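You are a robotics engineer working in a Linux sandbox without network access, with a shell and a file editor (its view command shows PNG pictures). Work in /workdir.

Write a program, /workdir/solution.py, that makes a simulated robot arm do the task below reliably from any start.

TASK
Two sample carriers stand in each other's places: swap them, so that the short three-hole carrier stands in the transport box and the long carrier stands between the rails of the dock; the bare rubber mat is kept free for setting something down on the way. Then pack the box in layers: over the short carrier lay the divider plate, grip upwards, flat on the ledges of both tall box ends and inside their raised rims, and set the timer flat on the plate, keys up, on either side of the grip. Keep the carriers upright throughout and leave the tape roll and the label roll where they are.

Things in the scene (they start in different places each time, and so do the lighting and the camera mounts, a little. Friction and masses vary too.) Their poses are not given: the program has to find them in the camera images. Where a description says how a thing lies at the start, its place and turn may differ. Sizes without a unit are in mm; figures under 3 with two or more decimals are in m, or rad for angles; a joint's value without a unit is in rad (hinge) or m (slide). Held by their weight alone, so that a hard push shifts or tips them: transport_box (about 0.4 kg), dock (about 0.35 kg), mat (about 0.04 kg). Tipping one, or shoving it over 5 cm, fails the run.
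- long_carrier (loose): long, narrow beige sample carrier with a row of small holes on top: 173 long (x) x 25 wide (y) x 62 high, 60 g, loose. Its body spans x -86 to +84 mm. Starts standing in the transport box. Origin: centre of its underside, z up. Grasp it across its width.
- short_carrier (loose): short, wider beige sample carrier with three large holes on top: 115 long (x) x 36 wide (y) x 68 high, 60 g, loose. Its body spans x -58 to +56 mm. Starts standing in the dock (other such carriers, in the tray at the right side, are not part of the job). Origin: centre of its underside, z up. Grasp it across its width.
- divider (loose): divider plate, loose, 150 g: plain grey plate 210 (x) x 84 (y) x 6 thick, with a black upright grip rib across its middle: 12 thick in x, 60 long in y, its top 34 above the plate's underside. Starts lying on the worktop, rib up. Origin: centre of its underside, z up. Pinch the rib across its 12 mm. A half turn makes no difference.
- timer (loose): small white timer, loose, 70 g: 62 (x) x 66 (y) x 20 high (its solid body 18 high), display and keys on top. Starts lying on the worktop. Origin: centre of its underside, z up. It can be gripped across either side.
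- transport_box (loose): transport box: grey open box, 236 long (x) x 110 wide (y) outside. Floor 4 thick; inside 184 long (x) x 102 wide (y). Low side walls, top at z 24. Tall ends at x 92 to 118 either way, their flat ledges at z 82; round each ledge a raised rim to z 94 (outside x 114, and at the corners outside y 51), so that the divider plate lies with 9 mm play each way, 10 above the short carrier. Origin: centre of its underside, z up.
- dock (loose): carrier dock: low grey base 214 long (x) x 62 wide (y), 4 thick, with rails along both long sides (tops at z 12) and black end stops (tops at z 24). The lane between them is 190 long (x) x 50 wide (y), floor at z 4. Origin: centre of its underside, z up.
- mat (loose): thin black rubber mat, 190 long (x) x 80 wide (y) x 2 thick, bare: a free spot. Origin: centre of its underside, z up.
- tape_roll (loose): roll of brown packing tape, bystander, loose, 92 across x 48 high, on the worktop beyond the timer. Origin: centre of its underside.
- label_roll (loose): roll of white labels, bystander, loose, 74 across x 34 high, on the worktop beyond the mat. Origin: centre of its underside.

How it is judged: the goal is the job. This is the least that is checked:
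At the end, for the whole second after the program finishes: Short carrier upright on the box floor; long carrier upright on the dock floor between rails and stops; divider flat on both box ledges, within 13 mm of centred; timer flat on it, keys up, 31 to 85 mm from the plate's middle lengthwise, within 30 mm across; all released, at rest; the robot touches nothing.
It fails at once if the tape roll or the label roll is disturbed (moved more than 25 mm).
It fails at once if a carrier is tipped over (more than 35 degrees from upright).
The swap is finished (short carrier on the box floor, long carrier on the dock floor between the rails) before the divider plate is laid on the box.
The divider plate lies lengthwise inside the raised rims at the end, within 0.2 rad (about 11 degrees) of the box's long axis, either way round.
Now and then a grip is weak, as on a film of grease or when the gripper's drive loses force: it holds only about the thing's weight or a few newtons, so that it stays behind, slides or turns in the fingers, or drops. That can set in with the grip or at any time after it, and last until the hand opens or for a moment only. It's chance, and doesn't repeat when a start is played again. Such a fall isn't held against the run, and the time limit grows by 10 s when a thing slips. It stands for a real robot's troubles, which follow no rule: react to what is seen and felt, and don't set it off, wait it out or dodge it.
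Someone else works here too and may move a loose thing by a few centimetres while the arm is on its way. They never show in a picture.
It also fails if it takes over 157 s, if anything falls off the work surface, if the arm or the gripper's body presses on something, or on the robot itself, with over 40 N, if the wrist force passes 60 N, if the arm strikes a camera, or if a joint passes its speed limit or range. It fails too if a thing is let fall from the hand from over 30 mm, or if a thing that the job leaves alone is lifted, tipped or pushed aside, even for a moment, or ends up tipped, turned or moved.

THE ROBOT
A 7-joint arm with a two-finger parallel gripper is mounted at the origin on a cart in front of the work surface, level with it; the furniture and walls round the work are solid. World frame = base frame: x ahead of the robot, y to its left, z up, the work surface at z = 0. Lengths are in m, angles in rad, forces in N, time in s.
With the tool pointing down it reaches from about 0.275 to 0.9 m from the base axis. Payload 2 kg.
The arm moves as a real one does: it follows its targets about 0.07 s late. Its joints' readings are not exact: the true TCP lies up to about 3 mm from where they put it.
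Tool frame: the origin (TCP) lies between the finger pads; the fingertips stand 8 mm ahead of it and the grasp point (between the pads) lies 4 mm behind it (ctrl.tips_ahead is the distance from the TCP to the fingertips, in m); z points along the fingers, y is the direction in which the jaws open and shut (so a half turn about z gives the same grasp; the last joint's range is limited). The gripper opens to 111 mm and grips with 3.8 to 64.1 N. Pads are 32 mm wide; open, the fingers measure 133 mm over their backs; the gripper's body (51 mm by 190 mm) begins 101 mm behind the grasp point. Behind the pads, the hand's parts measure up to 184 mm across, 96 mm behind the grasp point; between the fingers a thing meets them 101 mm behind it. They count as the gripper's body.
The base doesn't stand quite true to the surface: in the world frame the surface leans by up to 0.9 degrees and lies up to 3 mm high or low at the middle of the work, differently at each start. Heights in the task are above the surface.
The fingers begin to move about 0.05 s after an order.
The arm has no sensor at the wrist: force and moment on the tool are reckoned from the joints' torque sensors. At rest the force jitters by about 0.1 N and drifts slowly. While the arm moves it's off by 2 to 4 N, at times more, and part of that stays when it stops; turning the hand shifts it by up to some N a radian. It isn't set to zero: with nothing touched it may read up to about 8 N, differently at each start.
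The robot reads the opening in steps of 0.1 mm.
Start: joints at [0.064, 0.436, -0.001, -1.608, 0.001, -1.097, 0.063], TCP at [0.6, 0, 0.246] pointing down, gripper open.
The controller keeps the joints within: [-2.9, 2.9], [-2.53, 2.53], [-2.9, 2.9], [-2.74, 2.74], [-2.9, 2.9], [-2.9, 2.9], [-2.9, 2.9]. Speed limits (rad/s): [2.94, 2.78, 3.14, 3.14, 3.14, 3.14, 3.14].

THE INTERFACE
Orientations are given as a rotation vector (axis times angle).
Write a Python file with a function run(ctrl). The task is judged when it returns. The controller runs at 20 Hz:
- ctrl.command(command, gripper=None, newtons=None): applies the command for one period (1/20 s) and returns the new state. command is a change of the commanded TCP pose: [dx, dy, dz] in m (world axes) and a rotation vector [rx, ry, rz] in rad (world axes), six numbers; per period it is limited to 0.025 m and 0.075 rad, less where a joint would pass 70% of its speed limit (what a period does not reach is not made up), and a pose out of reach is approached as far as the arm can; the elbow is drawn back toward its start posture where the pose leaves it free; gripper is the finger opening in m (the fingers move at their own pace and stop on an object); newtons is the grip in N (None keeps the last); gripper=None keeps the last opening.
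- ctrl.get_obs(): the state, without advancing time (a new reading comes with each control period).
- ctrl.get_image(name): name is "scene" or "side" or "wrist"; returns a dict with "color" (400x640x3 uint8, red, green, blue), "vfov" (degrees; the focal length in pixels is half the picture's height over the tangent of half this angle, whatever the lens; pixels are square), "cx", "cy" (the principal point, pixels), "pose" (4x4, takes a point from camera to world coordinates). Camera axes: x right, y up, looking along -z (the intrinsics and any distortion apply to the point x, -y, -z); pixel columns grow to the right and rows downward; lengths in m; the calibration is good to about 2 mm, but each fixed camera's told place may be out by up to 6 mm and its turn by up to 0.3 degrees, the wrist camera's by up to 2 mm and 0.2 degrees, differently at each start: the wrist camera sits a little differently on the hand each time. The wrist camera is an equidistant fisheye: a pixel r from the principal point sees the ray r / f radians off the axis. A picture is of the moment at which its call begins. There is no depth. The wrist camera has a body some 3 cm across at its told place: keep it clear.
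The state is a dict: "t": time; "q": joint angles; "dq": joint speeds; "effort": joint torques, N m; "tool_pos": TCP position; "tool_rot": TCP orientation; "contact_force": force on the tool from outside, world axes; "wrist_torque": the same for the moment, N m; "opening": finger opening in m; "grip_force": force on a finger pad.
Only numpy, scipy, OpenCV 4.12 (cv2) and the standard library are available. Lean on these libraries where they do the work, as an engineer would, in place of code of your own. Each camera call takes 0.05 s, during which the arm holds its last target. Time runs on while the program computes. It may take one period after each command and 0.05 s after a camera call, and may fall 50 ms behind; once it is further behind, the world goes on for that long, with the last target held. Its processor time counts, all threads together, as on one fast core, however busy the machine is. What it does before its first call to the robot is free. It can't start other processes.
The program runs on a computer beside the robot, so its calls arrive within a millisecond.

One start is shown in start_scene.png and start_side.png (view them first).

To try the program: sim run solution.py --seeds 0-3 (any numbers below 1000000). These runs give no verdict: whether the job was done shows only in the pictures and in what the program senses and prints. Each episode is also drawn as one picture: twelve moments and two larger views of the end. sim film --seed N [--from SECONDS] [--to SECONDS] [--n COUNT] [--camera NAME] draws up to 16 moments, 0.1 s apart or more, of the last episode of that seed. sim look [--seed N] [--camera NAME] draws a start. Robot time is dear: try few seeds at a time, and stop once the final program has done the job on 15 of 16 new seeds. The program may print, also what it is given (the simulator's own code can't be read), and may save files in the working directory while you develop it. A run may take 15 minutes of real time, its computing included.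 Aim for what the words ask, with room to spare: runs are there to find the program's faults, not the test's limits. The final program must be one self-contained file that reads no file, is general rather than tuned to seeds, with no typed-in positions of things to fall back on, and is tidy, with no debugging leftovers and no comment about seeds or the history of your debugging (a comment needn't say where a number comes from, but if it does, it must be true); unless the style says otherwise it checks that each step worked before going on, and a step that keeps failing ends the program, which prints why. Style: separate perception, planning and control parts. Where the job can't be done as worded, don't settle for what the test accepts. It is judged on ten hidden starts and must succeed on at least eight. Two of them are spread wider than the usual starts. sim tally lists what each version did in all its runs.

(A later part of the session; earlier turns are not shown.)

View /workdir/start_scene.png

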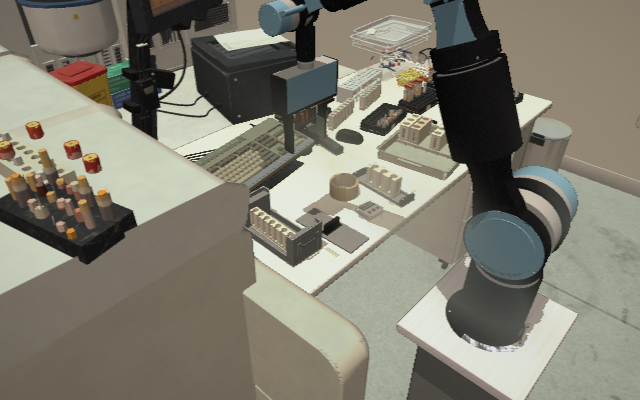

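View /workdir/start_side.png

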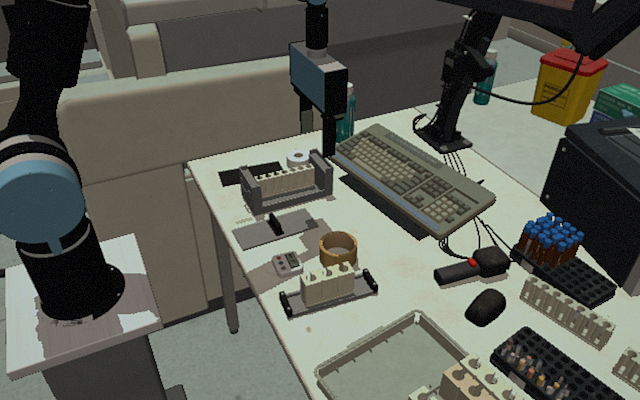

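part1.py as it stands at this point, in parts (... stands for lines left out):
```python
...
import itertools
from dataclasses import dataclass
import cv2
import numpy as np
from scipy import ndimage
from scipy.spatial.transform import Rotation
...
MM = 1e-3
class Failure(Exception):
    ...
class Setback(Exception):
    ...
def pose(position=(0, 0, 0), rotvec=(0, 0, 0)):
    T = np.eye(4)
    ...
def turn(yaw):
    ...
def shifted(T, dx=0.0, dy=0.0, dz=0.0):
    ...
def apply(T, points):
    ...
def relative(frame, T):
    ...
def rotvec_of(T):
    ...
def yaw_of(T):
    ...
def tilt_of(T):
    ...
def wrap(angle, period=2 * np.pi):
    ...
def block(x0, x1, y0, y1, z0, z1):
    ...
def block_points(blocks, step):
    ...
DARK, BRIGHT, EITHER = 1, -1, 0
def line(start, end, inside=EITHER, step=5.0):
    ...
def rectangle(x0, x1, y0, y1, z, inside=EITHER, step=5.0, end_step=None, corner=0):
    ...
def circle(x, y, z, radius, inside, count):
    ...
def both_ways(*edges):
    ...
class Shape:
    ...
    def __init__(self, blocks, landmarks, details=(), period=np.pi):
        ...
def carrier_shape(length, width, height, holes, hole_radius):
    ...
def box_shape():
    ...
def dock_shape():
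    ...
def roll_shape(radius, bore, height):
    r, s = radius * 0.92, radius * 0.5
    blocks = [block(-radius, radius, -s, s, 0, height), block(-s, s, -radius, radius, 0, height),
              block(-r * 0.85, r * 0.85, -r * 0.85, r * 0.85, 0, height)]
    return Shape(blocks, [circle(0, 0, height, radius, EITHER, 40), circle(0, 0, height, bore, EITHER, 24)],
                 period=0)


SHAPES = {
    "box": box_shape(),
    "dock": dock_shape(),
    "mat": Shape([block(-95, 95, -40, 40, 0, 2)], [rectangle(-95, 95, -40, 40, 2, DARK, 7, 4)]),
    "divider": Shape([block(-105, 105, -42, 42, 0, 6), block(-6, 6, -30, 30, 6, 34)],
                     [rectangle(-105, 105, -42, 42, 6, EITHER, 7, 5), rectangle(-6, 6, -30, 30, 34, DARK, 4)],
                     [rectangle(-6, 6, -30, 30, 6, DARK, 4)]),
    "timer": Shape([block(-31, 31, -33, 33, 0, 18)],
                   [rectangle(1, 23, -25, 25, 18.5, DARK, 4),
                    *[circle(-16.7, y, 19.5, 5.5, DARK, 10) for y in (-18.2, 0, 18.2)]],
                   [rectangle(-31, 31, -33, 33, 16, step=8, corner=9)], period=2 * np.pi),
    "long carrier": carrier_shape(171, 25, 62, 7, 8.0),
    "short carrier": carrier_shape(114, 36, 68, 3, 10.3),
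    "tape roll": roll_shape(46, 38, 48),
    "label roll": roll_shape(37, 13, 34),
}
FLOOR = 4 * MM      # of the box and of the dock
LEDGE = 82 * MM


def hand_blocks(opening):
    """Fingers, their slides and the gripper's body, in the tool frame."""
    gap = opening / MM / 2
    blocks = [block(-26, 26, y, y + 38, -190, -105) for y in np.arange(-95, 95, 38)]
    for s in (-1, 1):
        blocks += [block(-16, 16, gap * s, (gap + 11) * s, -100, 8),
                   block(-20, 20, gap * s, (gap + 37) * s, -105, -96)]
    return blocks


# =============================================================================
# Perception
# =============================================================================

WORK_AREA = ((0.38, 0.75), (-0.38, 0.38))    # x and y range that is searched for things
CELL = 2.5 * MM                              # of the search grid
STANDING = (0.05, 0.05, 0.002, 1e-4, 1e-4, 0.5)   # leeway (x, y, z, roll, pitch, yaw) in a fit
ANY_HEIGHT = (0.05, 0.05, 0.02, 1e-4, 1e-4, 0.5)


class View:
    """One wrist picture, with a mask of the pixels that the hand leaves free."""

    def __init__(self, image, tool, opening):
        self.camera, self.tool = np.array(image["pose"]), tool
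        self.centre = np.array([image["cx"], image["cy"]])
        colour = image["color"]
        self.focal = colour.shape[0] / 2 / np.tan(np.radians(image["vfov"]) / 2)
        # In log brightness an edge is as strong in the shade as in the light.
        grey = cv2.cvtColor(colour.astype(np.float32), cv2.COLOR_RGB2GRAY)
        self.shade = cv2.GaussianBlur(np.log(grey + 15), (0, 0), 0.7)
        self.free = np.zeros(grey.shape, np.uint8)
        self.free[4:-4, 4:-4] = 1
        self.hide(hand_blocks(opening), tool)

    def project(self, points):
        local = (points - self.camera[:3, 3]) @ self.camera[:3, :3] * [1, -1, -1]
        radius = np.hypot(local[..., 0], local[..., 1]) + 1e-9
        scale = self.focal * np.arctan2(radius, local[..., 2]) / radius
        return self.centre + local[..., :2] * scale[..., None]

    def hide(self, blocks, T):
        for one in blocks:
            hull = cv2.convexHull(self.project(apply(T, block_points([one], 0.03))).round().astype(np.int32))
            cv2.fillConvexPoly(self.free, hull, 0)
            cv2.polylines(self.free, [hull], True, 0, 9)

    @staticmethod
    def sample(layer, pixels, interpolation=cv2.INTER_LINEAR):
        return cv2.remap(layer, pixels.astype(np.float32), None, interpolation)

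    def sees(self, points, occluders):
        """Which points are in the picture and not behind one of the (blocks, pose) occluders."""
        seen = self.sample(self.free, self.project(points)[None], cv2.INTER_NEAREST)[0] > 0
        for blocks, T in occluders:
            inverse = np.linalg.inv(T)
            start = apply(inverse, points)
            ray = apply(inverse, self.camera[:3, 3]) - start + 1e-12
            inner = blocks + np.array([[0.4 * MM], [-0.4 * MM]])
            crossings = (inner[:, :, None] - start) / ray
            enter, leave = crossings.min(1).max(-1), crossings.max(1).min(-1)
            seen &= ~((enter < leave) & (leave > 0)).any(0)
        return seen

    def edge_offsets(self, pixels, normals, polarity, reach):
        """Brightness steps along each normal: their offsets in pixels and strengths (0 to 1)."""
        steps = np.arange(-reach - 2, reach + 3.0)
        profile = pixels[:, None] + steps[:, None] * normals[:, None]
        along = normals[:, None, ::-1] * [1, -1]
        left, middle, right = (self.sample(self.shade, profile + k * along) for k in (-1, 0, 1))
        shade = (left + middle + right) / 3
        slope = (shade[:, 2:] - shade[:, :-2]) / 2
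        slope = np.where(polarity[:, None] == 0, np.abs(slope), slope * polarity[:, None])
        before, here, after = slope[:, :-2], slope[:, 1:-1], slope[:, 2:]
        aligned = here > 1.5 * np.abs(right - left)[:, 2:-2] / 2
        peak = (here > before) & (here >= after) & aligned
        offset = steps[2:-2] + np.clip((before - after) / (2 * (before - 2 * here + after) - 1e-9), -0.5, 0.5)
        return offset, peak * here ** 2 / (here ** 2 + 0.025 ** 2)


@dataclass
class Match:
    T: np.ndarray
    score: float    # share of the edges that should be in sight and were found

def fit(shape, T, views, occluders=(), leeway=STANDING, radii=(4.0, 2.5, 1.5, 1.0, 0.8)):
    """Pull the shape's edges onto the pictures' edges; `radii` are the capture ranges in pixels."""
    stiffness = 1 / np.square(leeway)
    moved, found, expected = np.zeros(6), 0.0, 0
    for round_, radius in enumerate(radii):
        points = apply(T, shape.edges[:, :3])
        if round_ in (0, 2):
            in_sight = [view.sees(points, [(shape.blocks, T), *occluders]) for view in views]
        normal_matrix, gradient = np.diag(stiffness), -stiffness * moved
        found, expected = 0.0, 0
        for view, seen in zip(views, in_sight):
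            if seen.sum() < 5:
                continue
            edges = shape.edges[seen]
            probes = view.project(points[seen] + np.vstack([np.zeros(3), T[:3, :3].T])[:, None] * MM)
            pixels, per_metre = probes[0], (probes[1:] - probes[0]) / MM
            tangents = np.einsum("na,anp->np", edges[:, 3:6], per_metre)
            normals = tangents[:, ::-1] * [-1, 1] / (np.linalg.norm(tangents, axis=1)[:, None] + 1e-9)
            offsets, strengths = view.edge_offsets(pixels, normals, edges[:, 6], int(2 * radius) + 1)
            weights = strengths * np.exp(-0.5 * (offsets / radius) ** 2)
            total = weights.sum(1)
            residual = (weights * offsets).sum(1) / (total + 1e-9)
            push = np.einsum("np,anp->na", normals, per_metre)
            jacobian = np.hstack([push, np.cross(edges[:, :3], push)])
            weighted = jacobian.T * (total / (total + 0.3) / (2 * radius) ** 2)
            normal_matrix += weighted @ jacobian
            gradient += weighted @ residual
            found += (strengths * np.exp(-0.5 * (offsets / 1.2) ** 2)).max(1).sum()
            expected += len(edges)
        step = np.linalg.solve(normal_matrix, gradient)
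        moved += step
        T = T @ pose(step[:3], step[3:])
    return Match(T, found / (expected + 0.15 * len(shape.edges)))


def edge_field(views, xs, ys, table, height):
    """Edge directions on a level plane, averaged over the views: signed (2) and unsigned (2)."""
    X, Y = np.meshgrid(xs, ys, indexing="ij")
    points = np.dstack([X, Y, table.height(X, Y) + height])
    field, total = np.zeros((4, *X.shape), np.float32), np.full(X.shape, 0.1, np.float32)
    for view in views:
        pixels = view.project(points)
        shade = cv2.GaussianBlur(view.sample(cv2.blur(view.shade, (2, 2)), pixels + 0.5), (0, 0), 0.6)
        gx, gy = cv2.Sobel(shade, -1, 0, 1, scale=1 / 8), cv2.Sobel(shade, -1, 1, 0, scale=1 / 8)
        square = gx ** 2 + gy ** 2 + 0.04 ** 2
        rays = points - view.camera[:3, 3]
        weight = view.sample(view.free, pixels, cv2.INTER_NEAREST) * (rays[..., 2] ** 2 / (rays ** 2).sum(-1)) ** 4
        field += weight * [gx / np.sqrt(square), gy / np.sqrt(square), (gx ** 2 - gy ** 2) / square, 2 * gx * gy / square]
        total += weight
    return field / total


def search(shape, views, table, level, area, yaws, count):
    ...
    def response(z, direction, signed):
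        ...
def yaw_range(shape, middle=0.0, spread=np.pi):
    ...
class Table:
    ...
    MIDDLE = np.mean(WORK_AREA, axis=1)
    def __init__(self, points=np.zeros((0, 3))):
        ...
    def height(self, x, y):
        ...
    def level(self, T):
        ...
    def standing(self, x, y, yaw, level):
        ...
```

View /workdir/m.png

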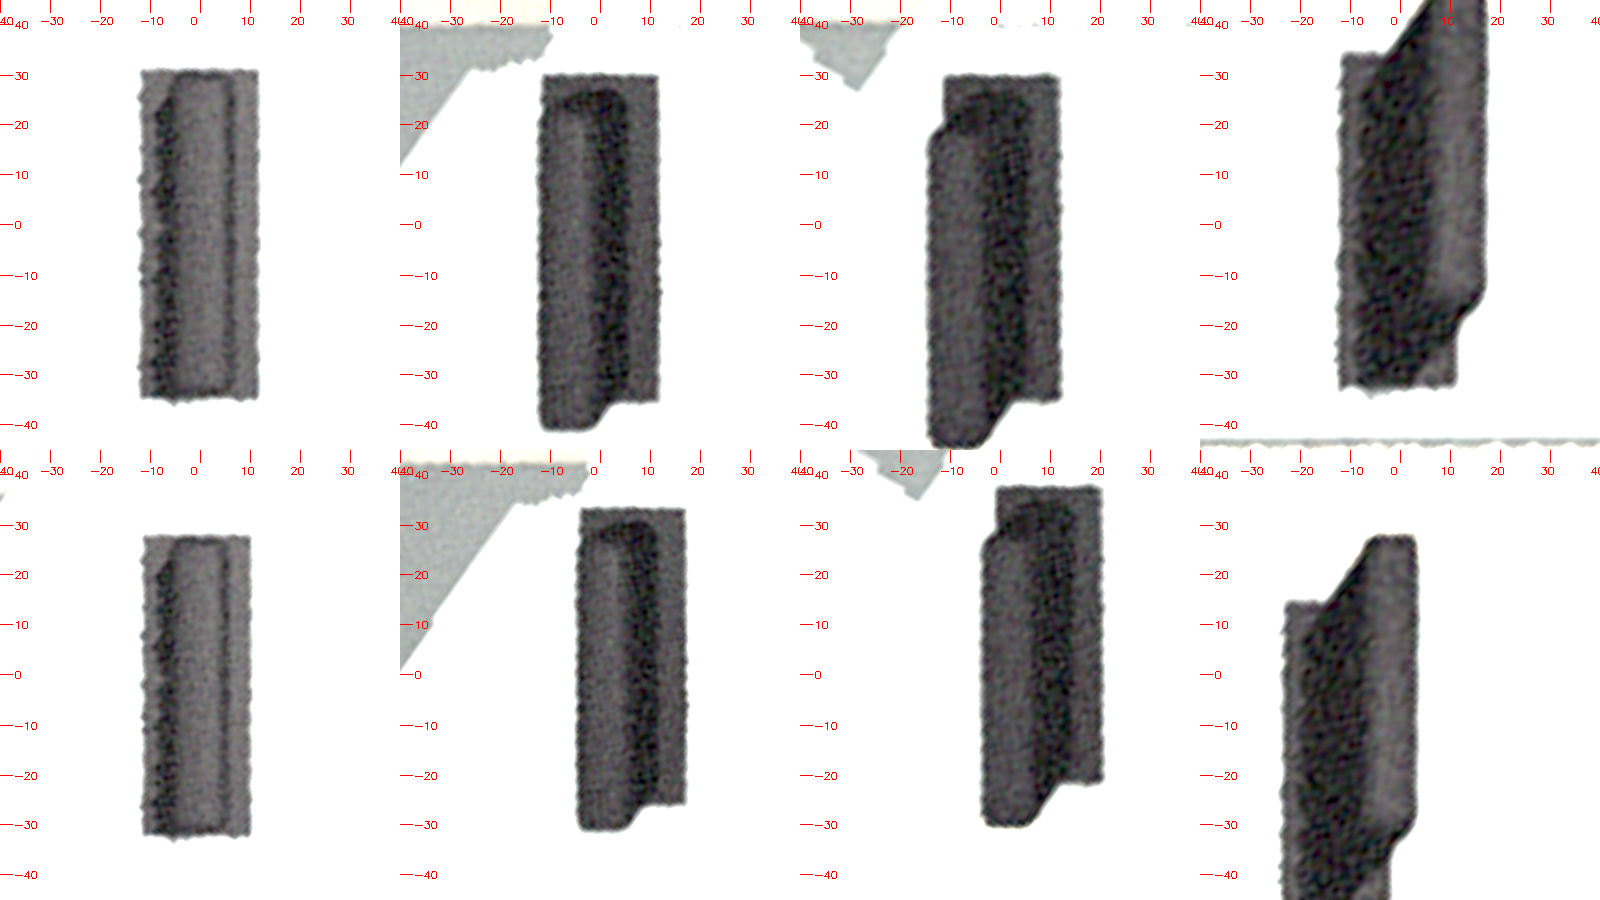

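```bash
cd /workdir; python3 - <<'E'
s=open('part1.py').read()
s=s.replace('''rectangle(-6, 6, -30, 30, 34, DARK, 4)],
                     [rectangle(-6, 6, -30, 30, 6, DARK, 4)]),''','''rectangle(-12, 12, -33, 33, 7.5, DARK, 4)]),''')
s=s.replace('''        # In log brightness an edge is as strong in the shade as in the light.
        grey = cv2.cvtColor(colour.astype(np.float32), cv2.COLOR_RGB2GRAY)
        self.shade = cv2.GaussianBlur(np.log(grey + 15), (0, 0), 0.7)
''','''        grey = cv2.cvtColor(colour.astype(np.float32), cv2.COLOR_RGB2GRAY)
        self.grey = cv2.GaussianBlur(grey + 15, (0, 0), 0.7)
        self.log_grey = np.log(cv2.blur(self.grey, (2, 2)))
''')
s=s.replace('''(self.sample(self.shade, profile + k * along) for k in (-1, 0, 1))
        shade = (left + middle + right) / 3
        slope = (shade[:, 2:] - shade[:, :-2]) / 2''','''(self.sample(self.grey, profile + k * along) for k in (-1, 0, 1))
        grey = (left + middle + right) / 3
        slope = (grey[:, 2:] - grey[:, :-2]) / 2''')
s=s.replace('''        return offset, peak * here ** 2 / (here ** 2 + 0.025 ** 2)''','''        contrast = here / grey[:, 2:-2]    # as strong in the shade as in the light
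        return offset, peak * contrast ** 2 / (contrast ** 2 + 0.025 ** 2)''')
s=s.replace("view.sample(cv2.blur(view.shade, (2, 2)), pixels + 0.5)","view.sample(view.log_grey, pixels + 0.5)")
s=s.replace('''    score: float    # share of the edges that should be in sight and were found
''','''    score: float       # share of the edges in sight that were found
    evidence: float    # edges found, less a charge for those missed
''')
s=s.replace("len(shape.edges)))\n","len(shape.edges)), found - 0.25 * expected)\n")
s=s.replace('''ANY_HEIGHT = (0.05, 0.05, 0.02, 1e-4, 1e-4, 0.5)
''','''ANY_HEIGHT = (0.05, 0.05, 0.02, 1e-4, 1e-4, 0.5)
FALLEN = (0.05, 0.05, 0.02, 0.05, 0.05, 0.5)
IN_HAND = (0.02, 0.002, 0.02, 0.01, 0.3, 0.01)    # along and about the tool's axes
GOOD_SCORE = 0.3
''')
s=s.replace('''"""Fingers, their slides and the gripper's body, in the tool frame."""''','''"""The gripper's body, the fingers and their slides, in the tool frame."""''')
s=s.replace('''    return blocks

''','''    return blocks


def hand_points(opening):
    """Points on the hand and its camera, in the tool frame."""
    return block_points([*hand_blocks(opening), block(67, 100, -8, 25, -206, -174)], 0.016)

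''')
open('part1.py','w').write(s)
E
cat > part2.py <<'E'

class Scene:
    """Where the things are believed to be."""

    def __init__(self):
        self.table, self.poses = Table(), {}

    def level(self, name):
        return self.table.level(self.poses[name])

    def occluders(self, *except_):
        return [(SHAPES[name].blocks, T) for name, T in self.poses.items() if name not in except_]

    def stands_on(self, name, support):
        offset = relative(self.poses[support], self.poses[name])[:3, 3]
        rank = list(SHAPES).index
        return rank(support) < rank(name) and offset[2] > -0.01 and (abs(offset[:2]) < SHAPES[support].half).all()

    def supports(self, name):
        return [other for other in ("box", "dock", "divider") if other in self.poses and self.stands_on(name, other)]

    def riders(self, support):
        return [name for name in self.poses if support in self.supports(name)]

    def best_match(self, name, views, starts, leeway, ignore=()):
        occluders = self.occluders(name, *ignore)
        return max((fit(SHAPES[name], T, views, occluders, leeway) for T in starts), key=lambda m: m.evidence)

    def survey(self, views):
        """Find all things, and the table's plane, in views of the whole work area."""
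        levels = {name: FLOOR if name in CARRIERS else 0.0 for name in SHAPES}
        self.poses = {}
        for name in ("box", *CARRIERS, "dock", "mat", "divider", "timer", *ROLLS):
            shape = SHAPES[name]
            starts = search(shape, views, self.table, levels[name], WORK_AREA, yaw_range(shape), 6)
            match = self.best_match(name, views, starts, ANY_HEIGHT)
            trace("survey", name, match)
            if match.score >= GOOD_SCORE:
                self.poses[name] = match.T
            elif name not in ROLLS:
                raise Setback(f"the {name} was not found")
        self.table = Table(np.array([T[:3, 3] - [0, 0, levels[name]]
                                     for name, T in self.poses.items() if name not in ROLLS]))
        for name, T in self.poses.items():
            start = self.table.standing(*T[:2, 3], yaw_of(T), levels[name])
            match = fit(SHAPES[name], start, views, self.occluders(name), STANDING, (1.5, 1.0, 0.8))
            self.poses[name] = self.table.standing(*match.T[:2, 3], yaw_of(match.T), levels[name])

    def update(self, name, view):
        """Find a thing near where it was, and take along what stands on it. Returns whether it was found."""
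        shape, old = SHAPES[name], self.poses[name]
        riders = self.riders(name)
        area = [(middle - 0.06, middle + 0.06) for middle in old[:2, 3]]
        starts = search(shape, [view], self.table, self.level(name), area, yaw_range(shape, yaw_of(old), 0.5), 4)
        match = self.best_match(name, [view], [old, *starts], STANDING, ignore=self.supports(name))
        trace("update", name, match, old, view)
        if match.score < GOOD_SCORE:
            return False
        # One picture tells little about height, so the thing keeps its level.
        new = shifted(match.T, dz=self.level(name) - self.table.level(match.T))
        for moved in (name, *riders):
            self.poses[moved] = new @ relative(old, self.poses[moved])
        return True

    def recover(self, name, views, area):
        """Find a thing that may have come down anywhere in the area. Returns whether it was found."""
        shape = SHAPES[name]
        levels = {"divider": (0.0, 0.024, LEDGE), "timer": (0.0, LEDGE + 6 * MM)}.get(name, (FLOOR,))
        starts = [T for level in levels for T in search(shape, views, self.table, level, area, yaw_range(shape), 5)]
        match = self.best_match(name, views, starts, FALLEN)
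        match = self.best_match(name, views, [match.T], FALLEN)
        trace("recover", name, match, None, views[0])
        if match.score >= GOOD_SCORE:
            self.poses[name] = match.T
        return match.score >= GOOD_SCORE


def find_in_hand(name, grip, view):
    """Match the held thing, which was last at `grip` in the tool frame and may have slid or turned."""
    along_thing = np.abs(grip[:3, :3].T)
    leeway = np.r_[along_thing @ IN_HAND[:3], along_thing @ IN_HAND[3:]]
    slips = itertools.product((0, 0.012, 0.024), (0, -0.15, 0.15, -0.35, 0.35))
    matches = [fit(SHAPES[name], view.tool @ pose((0, 0, slide), (0, pitch, 0)) @ grip, [view], (), leeway)
               for slide, pitch in slips]
    best = max(matches, key=lambda m: m.evidence)
    return matches[0] if matches[0].evidence > 0.85 * best.evidence else best


# =============================================================================
# Planning
# =============================================================================

FULL_OPENING = 0.111
TRAVEL_LEVEL = 0.15       # of the empty hand's TCP above the table
WALL_Y = 0.399            # the hand stays this side of the partition left of the table
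FURNITURE = np.array([block(300, 700, -700, -385, 0, 60),      # tray
                      block(735, 950, -300, 300, 0, 50)])      # keyboard
MAX_TWIST = 2.6           # of the hand against the arm's plane, for the last joint's range
DOWN = pose(rotvec=(np.pi, 0, 0))

# Height of the TCP above the underside, and the width for each turn of the hand against the thing.
GRASPS = {
    "long carrier": (0.038, {0: 0.025, 2: 0.025}),
    "short carrier": (0.044, {0: 0.036, 2: 0.036}),
    "divider": (0.020, {1: 0.012, 3: 0.012}),
    "timer": (0.011, {0: 0.066, 1: 0.062, 2: 0.066, 3: 0.062}),
}


@dataclass
class Grasp:
    tool: np.ndarray
    width: float
    opening: float


def twist_of(tool):
    return wrap(yaw_of(tool) - np.arctan2(tool[1, 3], tool[0, 3]))


def lies_within(scene, name, holder, half_length, half_width):
    points = apply(relative(scene.poses[holder], scene.poses[name]), SHAPES[name].outline)
    return (np.abs(points[:, :2]).max(0) < np.array([half_length, half_width]) + 1.5 * MM).all()


def is_home(scene, name):
    """Whether a thing is where the job wants it."""
    level = scene.level(name)
    if tilt_of(scene.poses[name]) > 0.06:
        return False
    if name == "long carrier":
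        return lies_within(scene, name, "dock", 0.095, 0.025)
    if name == "short carrier":
        return lies_within(scene, name, "box", 0.092, 0.051)
    if name == "divider":
        return lies_within(scene, name, "box", 0.114, 0.051) and abs(level - LEDGE) < 0.006
    x, y, z = relative(scene.poses["divider"], scene.poses[name])[:3, 3]
    return 0.038 < abs(x) < 0.078 and abs(y) < 0.02 and abs(z - 0.006) < 0.007


def next_move(scene):
    """The thing to move next and what to set it on, or None when the job is done."""
    if not is_home(scene, "long carrier"):
        if clearance(apply(scene.poses["short carrier"], SHAPES["short carrier"].outline),
                     [(np.array([block(-95, 95, -25, 25, 0, 80)]), scene.poses["dock"])]) < 0.005:
            return "short carrier", "mat"
        return "long carrier", "dock"
    for name, support in (("short carrier", "box"), ("divider", "box"), ("timer", "divider")):
        if not is_home(scene, name):
            return name, support
    return None


def clearance(points, obstacles):
    """Least distance from the points to any of the (blocks, pose) obstacles."""
    least = np.inf
    for blocks, T in obstacles:
        local = apply(np.linalg.inv(T), points)
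        outside = np.maximum(np.maximum(blocks[:, :1] - local, local - blocks[:, 1:]), 0)
        least = min(least, np.linalg.norm(outside, axis=-1).min())
    return least


def wall_excess(tool, points):
    return max(0.0, apply(tool, points)[:, 1].max() - WALL_Y)


def leaned(tool, opening, pivot, lowest):
    """The tool pose leaned about `pivot` just enough to clear the wall, and the angle of lean.

    The `lowest` points (tool frame) end up no lower than they were.
    """
    hand = hand_points(opening)
    for angle in np.arange(0, 0.25, 0.01):
        result = pose(pivot, (angle, 0, 0)) @ pose(-pivot) @ tool
        if not wall_excess(result, hand):
            break
    return shifted(result, dz=apply(tool, lowest)[:, 2].min() - apply(result, lowest)[:, 2].min()), angle


def plan_grasp(scene, name, present):
    """The grasp that keeps the hand clear of the neighbours and the wall and needs the least turning."""
    height, widths = GRASPS[name]
    T = scene.poses[name]
    obstacles = [*scene.occluders(name, "mat", *(["divider"] if "divider" in scene.supports(name) else [])),
                 (FURNITURE, np.eye(4))]
    options = []
    for (quarters, width), gap in itertools.product(widths.items(), (0.013, 0.009, 0.006)):
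        opening = width + 2 * gap
        upright = T @ pose((0, 0, height), (0, 0, quarters * np.pi / 2)) @ DOWN
        if abs(twist_of(upright)) > MAX_TWIST:
            continue
        hand = hand_points(opening)
        tool, lean = leaned(upright, opening, T[:3, 3], hand)
        room = min(clearance(apply(tool, hand), obstacles), 0.012)
        cost = (-600 * room - 250 * gap + 20 * lean + 1000 * wall_excess(tool, hand)
                + 0.5 * abs(twist_of(tool) - twist_of(present)) + 0.3 * abs(twist_of(tool)))
        options.append((cost, room, Grasp(tool, width, opening)))
    _, room, grasp = min(options, key=lambda option: option[0])
    if room < MM:
        raise Setback(f"there is no room for the fingers round the {name}")
    return grasp


def pinched(tool, T):
    """The pose in the tool frame that a thing at T takes up when the pads close on it."""
    grip = relative(tool, T)
    axis = grip[:3, np.argmax(np.abs(grip[1, :2]))]
    squared, _ = Rotation.align_vectors([[0, np.sign(axis[1]), 0]], [axis])
    grip = pose(rotvec=squared.as_rotvec()) @ grip
    grip[1, 3] = 0
    return grip


def plan_release(scene, name, support, grip, opening):
    """The tool pose that sets the held thing down on its support."""
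    level, sideways = {("short carrier", "mat"): (2 * MM, 0.018), ("long carrier", "dock"): (FLOOR, 0.005),
                       ("short carrier", "box"): (FLOOR, 0.015), ("divider", "box"): (LEDGE, 0.0),
                       ("timer", "divider"): (6 * MM, 0.005)}[name, support]
    base = scene.poses[support]
    if base[0, 0] < 0:
        base = base @ turn(np.pi)
    spot = base @ pose((-0.057 if name == "timer" else 0, 0, level))
    hand, held = hand_points(opening), apply(grip, SHAPES[name].outline)
    options = []
    for quarters in range(0, 4, 1 if name == "timer" else 2):
        target = spot @ turn(quarters * np.pi / 2)
        upright = target @ np.linalg.inv(grip)
        jaws_along = abs(upright[:3, 1] @ base[:3, 0]) > 0.7
        if abs(twist_of(upright)) > MAX_TWIST or (name == "timer" and jaws_along):
            continue
        aside = pose(-base[:3, 1] * min(sideways, wall_excess(upright, hand)))
        tool, lean = leaned(aside @ upright, opening, (aside @ target)[:3, 3], held)
        options.append((20 * lean + abs(twist_of(tool)), tool))
    return min(options, key=lambda option: option[0])[1]


def above(scene, tool, level):
    """The tool pose moved straight up or down to a level above the table."""
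    return shifted(tool, dz=level - scene.table.level(tool))


def carry_level(scene, name, grip, start, goal):
    """The TCP level at which the held thing passes over all that is near its way."""
    outline = SHAPES[name].outline
    swept = np.vstack([apply(between(start, goal, s) @ grip, outline[::4]) for s in np.linspace(0, 1, 12)])
    swept[:, 2] = 0.003
    tops = [scene.table.level(T) + blocks[:, 1, 2].max() for blocks, T in scene.occluders()
            if clearance(swept, [(blocks, above(scene, T, 0))]) < 0.045]
    hang = max(tool[2, 3] - apply(tool @ grip, outline)[:, 2].min() for tool in (start, goal))
    return max([0.01, *tops]) + 0.022 + hang


def viewpoint(scene, x, y, level):
    """The tool pose that puts the camera about over (x, y)."""
    return above(scene, pose((x - 0.083, min(y, 0.285), 0)) @ DOWN, level)


def between(start, goal, share):
    """A tool pose on the way from start to goal; the hand turns the way the last joint allows."""
    yaws = [np.arctan2(T[1, 3], T[0, 3]) + twist_of(T) for T in (start, goal)]
    leans = [rotvec_of(turn(-yaw) @ T @ DOWN) for yaw, T in zip(yaws, (start, goal))]
    position, yaw, lean = (a + share * (b - a) for a, b in ((start[:3, 3], goal[:3, 3]), yaws, leans))
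    return pose(position, (0, 0, yaw)) @ pose(rotvec=lean) @ DOWN


# =============================================================================
# Control
# =============================================================================

PERIOD = 0.05
GRIP_FORCE = 30.0


class Dropped(Setback):
    """The hand has lost what it held."""


class Arm:
    """Smooth and guarded motion of the hand."""

    def __init__(self, ctrl):
        self.ctrl = ctrl
        self.state = ctrl.get_obs()
        self.target = self.tool
        self.held_width = None

    @property
    def tool(self):
        return pose(self.state["tool_pos"], self.state["tool_rot"])

    @property
    def force(self):
        return np.array(self.state["contact_force"])

    def step(self, target=None, opening=None):
        """One control period toward `target` (None holds still)."""
        target = self.target if target is None else target
        change = np.r_[target[:3, 3] - self.target[:3, 3], rotvec_of(target @ np.linalg.inv(self.target))]
        self.state = self.ctrl.command(change, gripper=opening, newtons=GRIP_FORCE)
        self.target = target
        tick(self)
        if self.held_width and self.state["opening"] < self.held_width - 0.005:
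            self.held_width = None
            raise Dropped("it slipped out of the fingers")

    def settle(self):
        for _ in range(12):
            self.step()
            if np.abs(self.state["dq"]).max() < 0.02:
                break

    def move(self, goal, speed=0.4, opening=None, limit=25.0):
        """Go to a pose, keeping clear of the wall. Returns False if a force over `limit` stopped the hand."""
        start, rest = self.target, self.force
        distance = np.linalg.norm(goal[:3, 3] - start[:3, 3])
        angle = max(abs(twist_of(goal) - twist_of(start)), np.linalg.norm(rotvec_of(relative(start, goal))))
        duration = max(1.875 * distance / speed, 1.875 * angle / 1.3, np.sqrt(5.8 * distance / 1.2), 0.2)
        hand = hand_points(self.state["opening"])
        count = int(np.ceil(duration / PERIOD))
        for u in np.arange(1, count + 1) / count:
            T = between(start, goal, u ** 3 * (10 - 15 * u + 6 * u ** 2))
            self.step(shifted(T, dy=-wall_excess(T, hand)), opening)
            if np.linalg.norm(self.force - rest) > limit:
                self.step(self.tool)
                self.settle()
                return False
        return True

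    def go(self, goal, **options):
        """Move where nothing should be in the way."""
        if not self.move(goal, **options):
            raise Setback("the hand ran into something")

    def touch_down(self, depth):
        """Sink slowly, by `depth` at the most, until something bears on the hand. Returns whether it does."""
        stride, pushes = 0.9 * MM, []
        for _ in range(int(depth / stride)):
            self.step(shifted(self.target, dz=-stride))
            pushes.append(self.force[2])
            if len(pushes) > 3 and pushes[-1] - np.median(pushes[1:-1]) > 3.5:
                self.step(shifted(self.target, dz=stride))
                return True
        return False

    def set_fingers(self, opening):
        """Order an opening and wait until the fingers stand still."""
        self.held_width = None
        seen = []
        while len(seen) < 4 or (np.ptp(seen[-3:]) > 0.3 * MM and len(seen) < 40):
            self.step(opening=opening)
            seen.append(self.state["opening"])

    def look(self):
        self.settle()
        return View(self.ctrl.get_image("wrist"), self.tool, self.state["opening"])


# =============================================================================
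# The job
# =============================================================================

class Job:
    TRIES = 4    # for each move

    def __init__(self, ctrl):
        self.arm, self.scene = Arm(ctrl), Scene()

    def say(self, message):
        print(f"[{self.arm.state['t']:5.1f} s] {message}")

    def run(self):
        self.survey()
        tries = {}
        while move := next_move(self.scene) or self.final_check():
            name, support = move
            tries[move] = tries.get(move, 0) + 1
            if tries[move] > self.TRIES:
                raise Failure(f"setting the {name} on the {support} failed {self.TRIES} times")
            self.say(f"{name} -> {support}")
            try:
                self.transfer(name, support)
            except Setback as setback:
                self.say(f"{name}: {setback}")
                self.find_again(name)
        self.say("done")

    # --- looking ---

    def rise(self, level=TRAVEL_LEVEL):
        if self.scene.table.level(self.arm.target) < level - 0.005:
            self.arm.move(above(self.scene, self.arm.target, level), speed=0.3)

    def views_from(self, x, ys, level):
        views = []
        for y in ys:
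            self.arm.go(viewpoint(self.scene, x, y, level), opening=FULL_OPENING)
            views.append(self.arm.look())
        return views

    def survey_views(self, level=0.30):
        return self.views_from(0.555, np.linspace(0.28, -0.28, 4), level)

    def survey(self):
        for level in (0.30, 0.25, 0.34):
            try:
                return self.scene.survey(self.survey_views(level))
            except Setback as setback:
                self.say(setback)
        raise Failure("the things of the job could not all be found")

    def refresh(self, name, view):
        """Update a thing and what it stands on from a view."""
        for support in self.scene.supports(name):
            self.scene.update(support, view)
        return self.scene.update(name, view)

    def find_again(self, name):
        """After a setback: look for the thing near its last place or under the hand, then everywhere."""
        x, y = self.scene.poses.pop(name, self.arm.tool)[:2, 3]
        self.rise()
        views = self.views_from(x, (y + 0.05, min(y, 0.235) - 0.05), 0.22)
        if not (self.scene.recover(name, views, [(x - 0.1, x + 0.1), (y - 0.1, y + 0.1)])
                or self.scene.recover(name, self.survey_views(), WORK_AREA)):
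            raise Failure(f"the {name} is not to be seen upright anywhere")

    def final_check(self):
        """Look once more at what was placed earlier; returns a move if one is needed."""
        self.arm.go(viewpoint(self.scene, *self.scene.poses["dock"][:2, 3], 0.2))
        if not self.refresh("long carrier", self.arm.look()):
            self.find_again("long carrier")
        return next_move(self.scene)

    # --- moving a thing ---

    def transfer(self, name, support):
        grasp = self.approach(name)
        grip = self.take(name, grasp)
        grip = self.lift(name, support, grasp, grip)
        self.deliver(name, support, grasp, grip)
        self.rise()
        self.arm.step(opening=FULL_OPENING)
        if not self.refresh(name, self.arm.look()):
            raise Setback("it is not where it was set down")

    def approach(self, name):
        """Bring the open fingers just over the thing, following it if it has been moved."""
        arm, scene = self.arm, self.scene
        grasp = plan_grasp(scene, name, arm.target)
        for _ in range(4):
            self.rise()
            arm.go(above(scene, grasp.tool, TRAVEL_LEVEL), opening=FULL_OPENING)
            grasp, shift = self.aim(name, grasp)
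            if shift > 0.008:
                continue
            arm.go(above(scene, grasp.tool, scene.level(name) + SHAPES[name].height + 0.022),
                   speed=0.25, opening=grasp.opening, limit=12)
            grasp, shift = self.aim(name, grasp)
            if shift < 0.005:
                return grasp
        raise Setback("it does not keep still")

    def aim(self, name, old):
        """Plan the grasp anew from a fresh picture; also returns how far that moved it."""
        view = self.arm.look()
        if not self.refresh(name, view):
            raise Setback("it is not where it was")
        new = plan_grasp(self.scene, name, self.arm.target)
        change = relative(old.tool, new.tool)
        return new, np.linalg.norm(change[:3, 3]) + 0.05 * np.linalg.norm(rotvec_of(change))

    def take(self, name, grasp):
        """Lower the fingers round the thing and close them. Returns its pose in the tool frame."""
        arm = self.arm
        arm.go(shifted(grasp.tool, dz=arm.target[2, 3] - grasp.tool[2, 3]), opening=grasp.opening)
        if not arm.move(grasp.tool, speed=0.1, limit=8):
            if arm.tool[2, 3] > grasp.tool[2, 3] + 0.006:
                raise Setback("the fingers met something on the way down")
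            arm.move(shifted(arm.target, dz=1.5 * MM))
        arm.settle()
        arm.set_fingers(0.0)
        if abs(arm.state["opening"] - grasp.width) > 0.004:
            arm.set_fingers(grasp.opening)
            raise Setback("the fingers did not close on it squarely")
        arm.held_width = grasp.width
        return pinched(arm.tool, self.scene.poses.pop(name))

    def check_grip(self, name, grip):
        """Look at the held thing. Returns its pose in the tool frame, whether it has slipped, and the view."""
        view = self.arm.look()
        match = find_in_hand(name, grip, view)
        trace("hand", name, match, view.tool @ grip, view)
        if match.score < GOOD_SCORE:
            seen, slipped = grip, True
        else:
            seen = relative(view.tool, match.T)
            change = relative(grip, seen)
            slipped = np.linalg.norm(change[:3, 3]) > 0.006 or np.linalg.norm(rotvec_of(change)) > 0.06
        grip = seen if slipped else grip
        view.hide(SHAPES[name].blocks, view.tool @ grip)
        return grip, slipped, view

    def lift(self, name, support, grasp, grip):
        """Raise the thing for carrying; if the grip does not hold, put it back."""
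        arm, scene = self.arm, self.scene
        origin, stood = arm.target, arm.tool @ grip
        goal = plan_release(scene, name, support, grip, grasp.opening)
        arm.go(above(scene, origin, carry_level(scene, name, grip, origin, goal)), speed=0.2)
        grip, slipped, _ = self.check_grip(name, grip)
        if slipped or arm.state["grip_force"] < GRIP_FORCE / 2:
            self.set_down(name, grasp, grip, stood @ np.linalg.inv(grip), insist=True)
            raise Setback("the grip did not hold, so it was put back")
        return grip

    def deliver(self, name, support, grasp, grip):
        """Carry the thing over its support, following that if it has been moved, and set it down."""
        arm, scene = self.arm, self.scene
        goal = plan_release(scene, name, support, grip, grasp.opening)
        for _ in range(5):
            level = carry_level(scene, name, grip, arm.target, goal)
            self.rise(level)
            arm.go(above(scene, goal, max(level, scene.table.level(arm.target))), speed=0.35)
            grip, _, view = self.check_grip(name, grip)
            if not self.refresh(support, view):
                self.rise(scene.table.level(arm.target) + 0.04)
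                continue
            old, goal = goal, plan_release(scene, name, support, grip, grasp.opening)
            if np.linalg.norm(goal[:2, 3] - old[:2, 3]) < 0.008 and self.set_down(name, grasp, grip, goal):
                return
        raise Failure(f"the {name} could not be seated on the {support}")

    def set_down(self, name, grasp, grip, goal, insist=False):
        """Lower the thing until it bears, and let go; unless `insist`, only if it got all the way down."""
        arm = self.arm
        arm.go(shifted(goal, dz=arm.target[2, 3] - goal[2, 3]))
        if arm.move(shifted(goal, dz=0.010), speed=0.15, limit=8):
            arm.settle()
            arm.touch_down(0.018)
        trace("down", name, arm.tool[:3, 3] - goal[:3, 3])
        if arm.tool[2, 3] > goal[2, 3] + 0.006 and not insist:
            return False
        arm.set_fingers(grasp.opening)
        T = goal @ grip
        self.scene.poses[name] = self.scene.table.standing(*T[:2, 3], yaw_of(T), self.scene.table.level(T))
        return True


def run(ctrl):
    job = Job(ctrl)
    try:
        job.run()
    except (Failure, Setback) as failure:
        job.say(f"stopped: {failure}")
E
python3 - <<'E'
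s=open('/workdir/part1.py').read()
s=s.replace('''FLOOR = 4 * MM ''','''CARRIERS = ("long carrier", "short carrier")
ROLLS = ("tape roll", "label roll")
FLOOR = 4 * MM ''')
open('/workdir/src.py','w').write(s+open('/workdir/part2.py').read())
E
cat > dbg.py <<'E'

import pickle as _pk, os as _os, time as _time
_LOG={'ticks':[],'views':[],'ev':[]}
_J=[]
_vi=View.__init__
def _vinit(self,image,tool,opening):
    _vi(self,image,tool,opening);self.id=len(_LOG['views']);_LOG['views'].append((image,tool,opening,_J[0].arm.state['t']))
View.__init__=_vinit
def tick(a):
    s=a.state;_LOG['ticks'].append(np.r_[s['t'],s['tool_pos'],a.target[:3,3],s['contact_force'],s['opening'],s['grip_force'],s['q'][6]])
def trace(kind,name,m,old=None,view=None):
    t=_J[0].arm.state['t']
    if kind=='down': print('   %.1f down'%t,name,(m*1e3).round(1),'F',_J[0].arm.force.round(1));return
    x=''
    if old is not None:
        d=relative(old,m.T);x='d=%s r=%s'%((d[:3,3]*1e3).round(1),rotvec_of(d).round(3))
    print('   %.1f %s %s v%s %s %.2f s=%.2f e=%d %s'%(t,kind,name,view.id if view else '',m.T[:3,3].round(3),yaw_of(m.T),m.score,m.evidence,x))
    _LOG['ev'].append((kind,name,m.T,old,view.id if view else None,dict(_J[0].scene.poses)))
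def run(ctrl):
    np.set_printoptions(suppress=True)
    job=Job(ctrl);_J.append(job)
    try: job.run()
    except (Failure,Setback) as f: job.say(f'stopped: {f}')
    finally:
        P=job.scene.poses
        for a,b in (('long carrier','dock'),('short carrier','box'),('divider','box'),('timer','divider')):
            if a in P and b in P: d=relative(P[b],P[a]);print('  END',a,(d[:3,3]*1e3).round(1),round(wrap(yaw_of(d),np.pi),3))
        _os.makedirs('logs',exist_ok=True);n='logs/%d_%d.pkl'%(_time.time()%1e5,_os.getpid());_pk.dump(_LOG,open(n,'wb'));print('  LOG',n)
E
cat > build.sh <<'E'
cat src.py dbg.py > debug_solution.py
grep -vE '^\s*(trace|tick)\(' src.py > solution.py
E
sh build.sh; sim run debug_solution.py --seeds 0
```

```text
seed 0: ran (73.03 s, 2.52 s of it while the program computed)
  peaks (forces smoothed over 0.04 s; joint_speed as a share of its limit): {'wrist_N': 50.16, 'joint_speed': 0.39}
  printed:
    /workdir/debug_solution.py:292: RuntimeWarning: divide by zero encountered in divide
      contrast = here / grey[:, 2:-2]    # as strong in the shade as in the light
    /workdir/debug_solution.py:292: RuntimeWarning: invalid value encountered in divide
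      contrast = here / grey[:, 2:-2]    # as strong in the shade as in the light
    /workdir/debug_solution.py:293: RuntimeWarning: invalid value encountered in multiply
      return offset, peak * contrast ** 2 / (contrast ** 2 + 0.025 ** 2)
    /workdir/debug_solution.py:293: RuntimeWarning: invalid value encountered in divide
      return offset, peak * contrast ** 2 / (contrast ** 2 + 0.025 ** 2)
       6.3 survey box v [ 0.538 -0.158  0.001] -0.13 s=0.60 e=438 
       6.3 survey long carrier v [ 0.538 -0.153  0.004] -0.14 s=0.60 e=223 
       6.3 survey short carrier v [0.588 0.309 0.014] 0.09 s=0.53 e=106 
       6.3 survey dock v [0.533 0.301 0.01 ] 0.08 s=0.35 e=70 
       6.3 survey mat v [0.536 0.001 0.002] -0.21 s=0.83 e=229 
       6.3 survey divider v [0.545 0.149 0.005] 0.63 s=0.75 e=267 
       6.3 survey timer v [ 0.537 -0.298 -0.003] -0.01 s=0.68 e=155 
       6.3 survey tape roll v [ 0.581 -0.153 -0.004] -0.00 s=0.24 e=0 
       6.3 survey label roll v [ 0.494  0.282 -0.001] -0.00 s=0.27 e=7 
    [  6.3 s] short carrier -> mat
       11.9 update dock v4 [0.567 0.302 0.009] 0.08 s=0.50 e=45 d=[33.5 -1.8 -0.1] r=[-0.     0.     0.005]
       11.9 update short carrier v4 [0.591 0.307 0.012] 0.09 s=0.46 e=29 d=[-31.3  -0.5  -0.5] r=[-0.    -0.    -0.004]
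       12.6 update dock v5 [0.567 0.301 0.009] 0.08 s=0.57 e=50 d=[ 0.2 -0.5 -0.1] r=[0. 0. 0.]
       12.6 update short carrier v5 [0.591 0.307 0.012] 0.09 s=0.46 e=27 d=[-0.2  0.1 -1.3] r=[-0.     0.    -0.002]
       14.6 hand short carrier v6 [0.594 0.306 0.069] 0.09 s=0.45 e=18 d=[ 0.4 -1.5 -1. ] r=[ 0.003 -0.002  0.   ]
       16.4 down short carrier [ 0.2  0.1 -5.8] F [ 0.2  3.9 -3.7]
    [ 16.9 s] short carrier: the grip did not hold, so it was put back
       19.6 recover short carrier v7 [0.591 0.307 0.012] 0.09 s=0.49 e=55 
    [ 19.6 s] short carrier -> mat
       20.8 update dock v9 [0.567 0.302 0.009] 0.08 s=0.60 e=61 d=[-0.3  0.7  0.2] r=[-0.    -0.    -0.001]
       20.8 update short carrier v9 [0.592 0.306 0.012] 0.10 s=0.49 e=33 d=[ 1.2 -2.5 -0.5] r=[-0.     0.     0.006]
       21.4 update dock v10 [0.567 0.302 0.008] 0.08 s=0.59 e=55 d=[ 0.2 -0.4 -0.7] r=[-0.  0.  0.]
       21.4 update short carrier v10 [0.591 0.305 0.012] 0.09 s=0.50 e=31 d=[-1.4  0.  -0.9] r=[ 0.     0.016 -0.005]
       23.6 hand short carrier v11 [0.594 0.304 0.068] 0.09 s=0.47 e=20 d=[ 0.1 -1.4 -1.4] r=[ 0.002 -0.002  0.   ]
       25.4 hand short carrier v12 [ 0.535 -0.     0.059] -0.21 s=0.49 e=21 d=[-0.4 -1.4 -1. ] r=[ 0.002  0.007 -0.   ]
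       25.4 update mat v12 [ 0.536 -0.002  0.003] -0.21 s=0.75 e=31 d=[ 0.8 -2.7  0. ] r=[ 0.    -0.    -0.003]
       26.9 down short carrier [ 0.1 -0.   2.2] F [-4.9  5.6 32.9]
       28.2 update short carrier v13 [ 0.536 -0.002  0.005] -0.21 s=0.64 e=51 d=[-0.4 -0.6  0.2] r=[0.    0.    0.001]
    [ 28.2 s] long carrier -> dock
       29.4 update box v14 [ 0.537 -0.16   0.002] -0.13 s=0.58 e=92 d=[-0.6 -2.8  1.7] r=[-0.     0.    -0.003]
       29.4 update long carrier v14 [ 0.536 -0.154  0.005] -0.14 s=0.60 e=63 d=[-1.1  0.5  0.4] r=[ 0.    -0.    -0.001]
       30.1 update box v15 [ 0.537 -0.161  0.002] -0.13 s=0.62 e=83 d=[-0.  -0.5  1.6] r=[-0. -0. -0.]
       30.1 update long carrier v15 [ 0.536 -0.155  0.005] -0.14 s=0.51 e=40 d=[ 0.2 -0.   1. ] r=[ 0.    -0.     0.001]
       32.7 hand long carrier v16 [ 0.537 -0.156  0.119] -0.14 s=0.47 e=26 d=[ 0.7 -1.4  1.7] r=[ 0.002 -0.009 -0.001]
       35.5 hand long carrier v17 [0.568 0.3   0.127] 0.08 s=0.46 e=26 d=[ 0.5 -1.3  1.2] r=[ 0.002 -0.007 -0.001]
       35.5 update dock v17 [0.566 0.302 0.008] 0.08 s=0.54 e=39 d=[-0.8  0.8 -0.5] r=[-0.     0.     0.001]
       38.0 down long carrier [ 0.2 -0.  -5. ] F [-2.5  3.2 18.7]
       39.5 update dock v18 [0.567 0.303 0.007] 0.08 s=0.61 e=79 d=[ 0.3  0.1 -1.9] r=[ 0. -0. -0.]
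       39.5 update long carrier v18 [0.567 0.302 0.011] 0.08 s=0.47 e=41 d=[ 0.1 -0.7 -1.9] r=[-0.    -0.     0.002]
    [ 39.5 s] short carrier -> box
       41.2 update short carrier v19 [ 0.536 -0.002  0.005] -0.21 s=0.64 e=51 d=[-0.1  0.  -0.1] r=[ 0. -0. -0.]
       41.9 update short carrier v20 [ 0.536 -0.003  0.006] -0.21 s=0.60 e=42 d=[ 0.2 -0.5  0.9] r=[-0.  0. -0.]
       44.5 hand short carrier v21 [ 0.536 -0.004  0.122] -0.21 s=0.45 e=19 d=[ 0.2 -1.6  1.6] r=[ 0.003  0.001 -0.   ]
       45.7 hand short carrier v22 [ 0.538 -0.161  0.119] -0.13 s=0.36 e=12 d=[ 0.8 -1.2  3.1] r=[ 0.002 -0.003  0.002]
       45.7 update box v22 [ 0.537 -0.16   0.002] -0.13 s=0.61 e=83 d=[-0.1  0.6  1.9] r=[-0. -0. -0.]
       47.9 down short carrier [0.  0.  1.3] F [-1.1  8.5 24.3]
       49.3 update box v23 [ 0.537 -0.16   0.002] -0.13 s=0.63 e=102 d=[ 0.  -0.   2.1] r=[ 0.  0. -0.]
       49.3 update short carrier v23 [ 0.536 -0.161  0.006] -0.13 s=0.53 e=38 d=[-0.3 -0.4  1.7] r=[0.    0.    0.001]
    [ 49.3 s] divider -> box
       52.0 update divider v24 [0.546 0.147 0.005] 0.63 s=0.79 e=83 d=[-0.8 -1.9 -0.8] r=[ 0.     0.    -0.001]
       52.8 update divider v25 [0.546 0.146 0.005] 0.62 s=0.80 e=82 d=[-0.5 -0.7 -1.3] r=[ 0.     0.    -0.002]
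       55.3 hand divider v26 [0.545 0.145 0.123] 0.62 s=0.75 e=65 d=[-1.4 -0.1 -1.5] r=[0.008 0.001 0.001]
       57.6 hand divider v27 [ 0.535 -0.161  0.117] -0.13 s=0.75 e=64 d=[-1.5  0.1 -1.4] r=[0.    0.001 0.001]
       57.6 update box v27 [ 0.535 -0.159  0.002] -0.13 s=0.35 e=31 d=[-1.4  0.9  1.8] r=[-0. -0.  0.]
       59.4 down divider [ 0.1 -0.1  3.1] F [ 1.9 -0.1 29.7]
       60.6 update box v28 [ 0.535 -0.159  0.002] -0.13 s=0.50 e=76 d=[ 0.  -0.   2.3] r=[-0. -0.  0.]
       60.6 update divider v28 [ 0.534 -0.16   0.083] -0.13 s=0.74 e=72 d=[-1.1  0.6  0.9] r=[-0.    -0.     0.001]
    [ 60.6 s] timer -> divider
       61.7 update timer v29 [ 0.534 -0.297 -0.002] -0.01 s=0.73 e=50 d=[-2.9  0.2  0.7] r=[ 0.    -0.     0.004]
       62.6 update timer v30 [ 0.533 -0.297 -0.001] -0.00 s=0.71 e=48 d=[-0.6 -0.5  1.2] r=[ 0.    -0.     0.003]
       65.5 hand timer v31 [ 0.531 -0.297  0.137] 0.00 s=0.74 e=45 d=[-1.2  0.4  1. ] r=[ 0.033 -0.002  0.003]
       68.2 hand timer v32 [ 0.477 -0.154  0.14 ] 1.44 s=0.77 e=47 d=[-1.1  0.4  0.7] r=[ 0.031 -0.002  0.002]
       68.2 update box v32 [ 0.538 -0.16   0.001] -0.13 s=0.35 e=25 d=[ 2.3 -0.6  1. ] r=[-0.    -0.     0.002]
       68.2 update divider v32 [ 0.55  -0.162  0.084] -0.13 s=0.50 e=31 d=[13.2  0.2  1.5] r=[ 0.     0.    -0.004]
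       69.2 hand timer v33 [ 0.493 -0.156  0.14 ] 1.44 s=0.77 e=48 d=[-1.1  0.4  0.7] r=[ 0.032 -0.002  0.002]
       69.2 update box v33 [ 0.594 -0.166 -0.001] -0.09 s=0.18 e=4 d=[56.5  1.9 -1.1] r=[0.    0.    0.035]
       69.2 update divider v33 [ 0.535 -0.161  0.083] -0.13 s=0.72 e=59 d=[-14.4  -0.2   0.7] r=[0.    0.    0.001]
       70.2 hand timer v34 [ 0.478 -0.154  0.14 ] 1.44 s=0.77 e=47 d=[-1.   0.5  0.6] r=[ 0.032 -0.002  0.001]
       70.2 update box v34 [ 0.538 -0.16   0.002] -0.13 s=0.43 e=38 d=[-0.   0.4  1.9] r=[ 0.    -0.    -0.002]
       70.2 update divider v34 [ 0.55  -0.162  0.083] -0.13 s=0.50 e=31 d=[14.2 -0.1  1.3] r=[-0.    -0.     0.001]
       71.1 hand timer v35 [ 0.492 -0.156  0.14 ] 1.44 s=0.77 e=47 d=[-1.1  0.4  0.7] r=[ 0.031 -0.002  0.001]
       71.1 update box v35 [ 0.599 -0.167 -0.   ] -0.11 s=0.17 e=3 d=[62.   1.2 -0.4] r=[-0.     0.     0.018]
       71.1 update divider v35 [ 0.536 -0.161  0.083] -0.13 s=0.74 e=61 d=[-14.1  -0.1   1. ] r=[ 0.  0. -0.]
       71.6 hand timer v36 [ 0.478 -0.154  0.141] 1.44 s=0.77 e=48 d=[-1.1  0.5  0.6] r=[ 0.032 -0.002  0.002]
       71.6 update box v36 [ 0.538 -0.16   0.002] -0.13 s=0.43 e=38 d=[-0.   0.1  2. ] r=[0. 0. 0.]
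       71.6 update divider v36 [ 0.55  -0.162  0.083] -0.13 s=0.51 e=31 d=[14.5  0.2  1.4] r=[-0. -0. -0.]
    [ 71.6 s] stopped: the timer could not be seated on the divider
      END long carrier [ 0.1 -0.6  4. ] 0.002
      END short carrier [-0.3 -0.4  4. ] 0.001
      END divider [12.3  0.5 82. ] -0.001
      LOG logs/18678_1523.pkl
seed 0 drawn, picture: /workdir/pics/film_18_0.png
1 run
```

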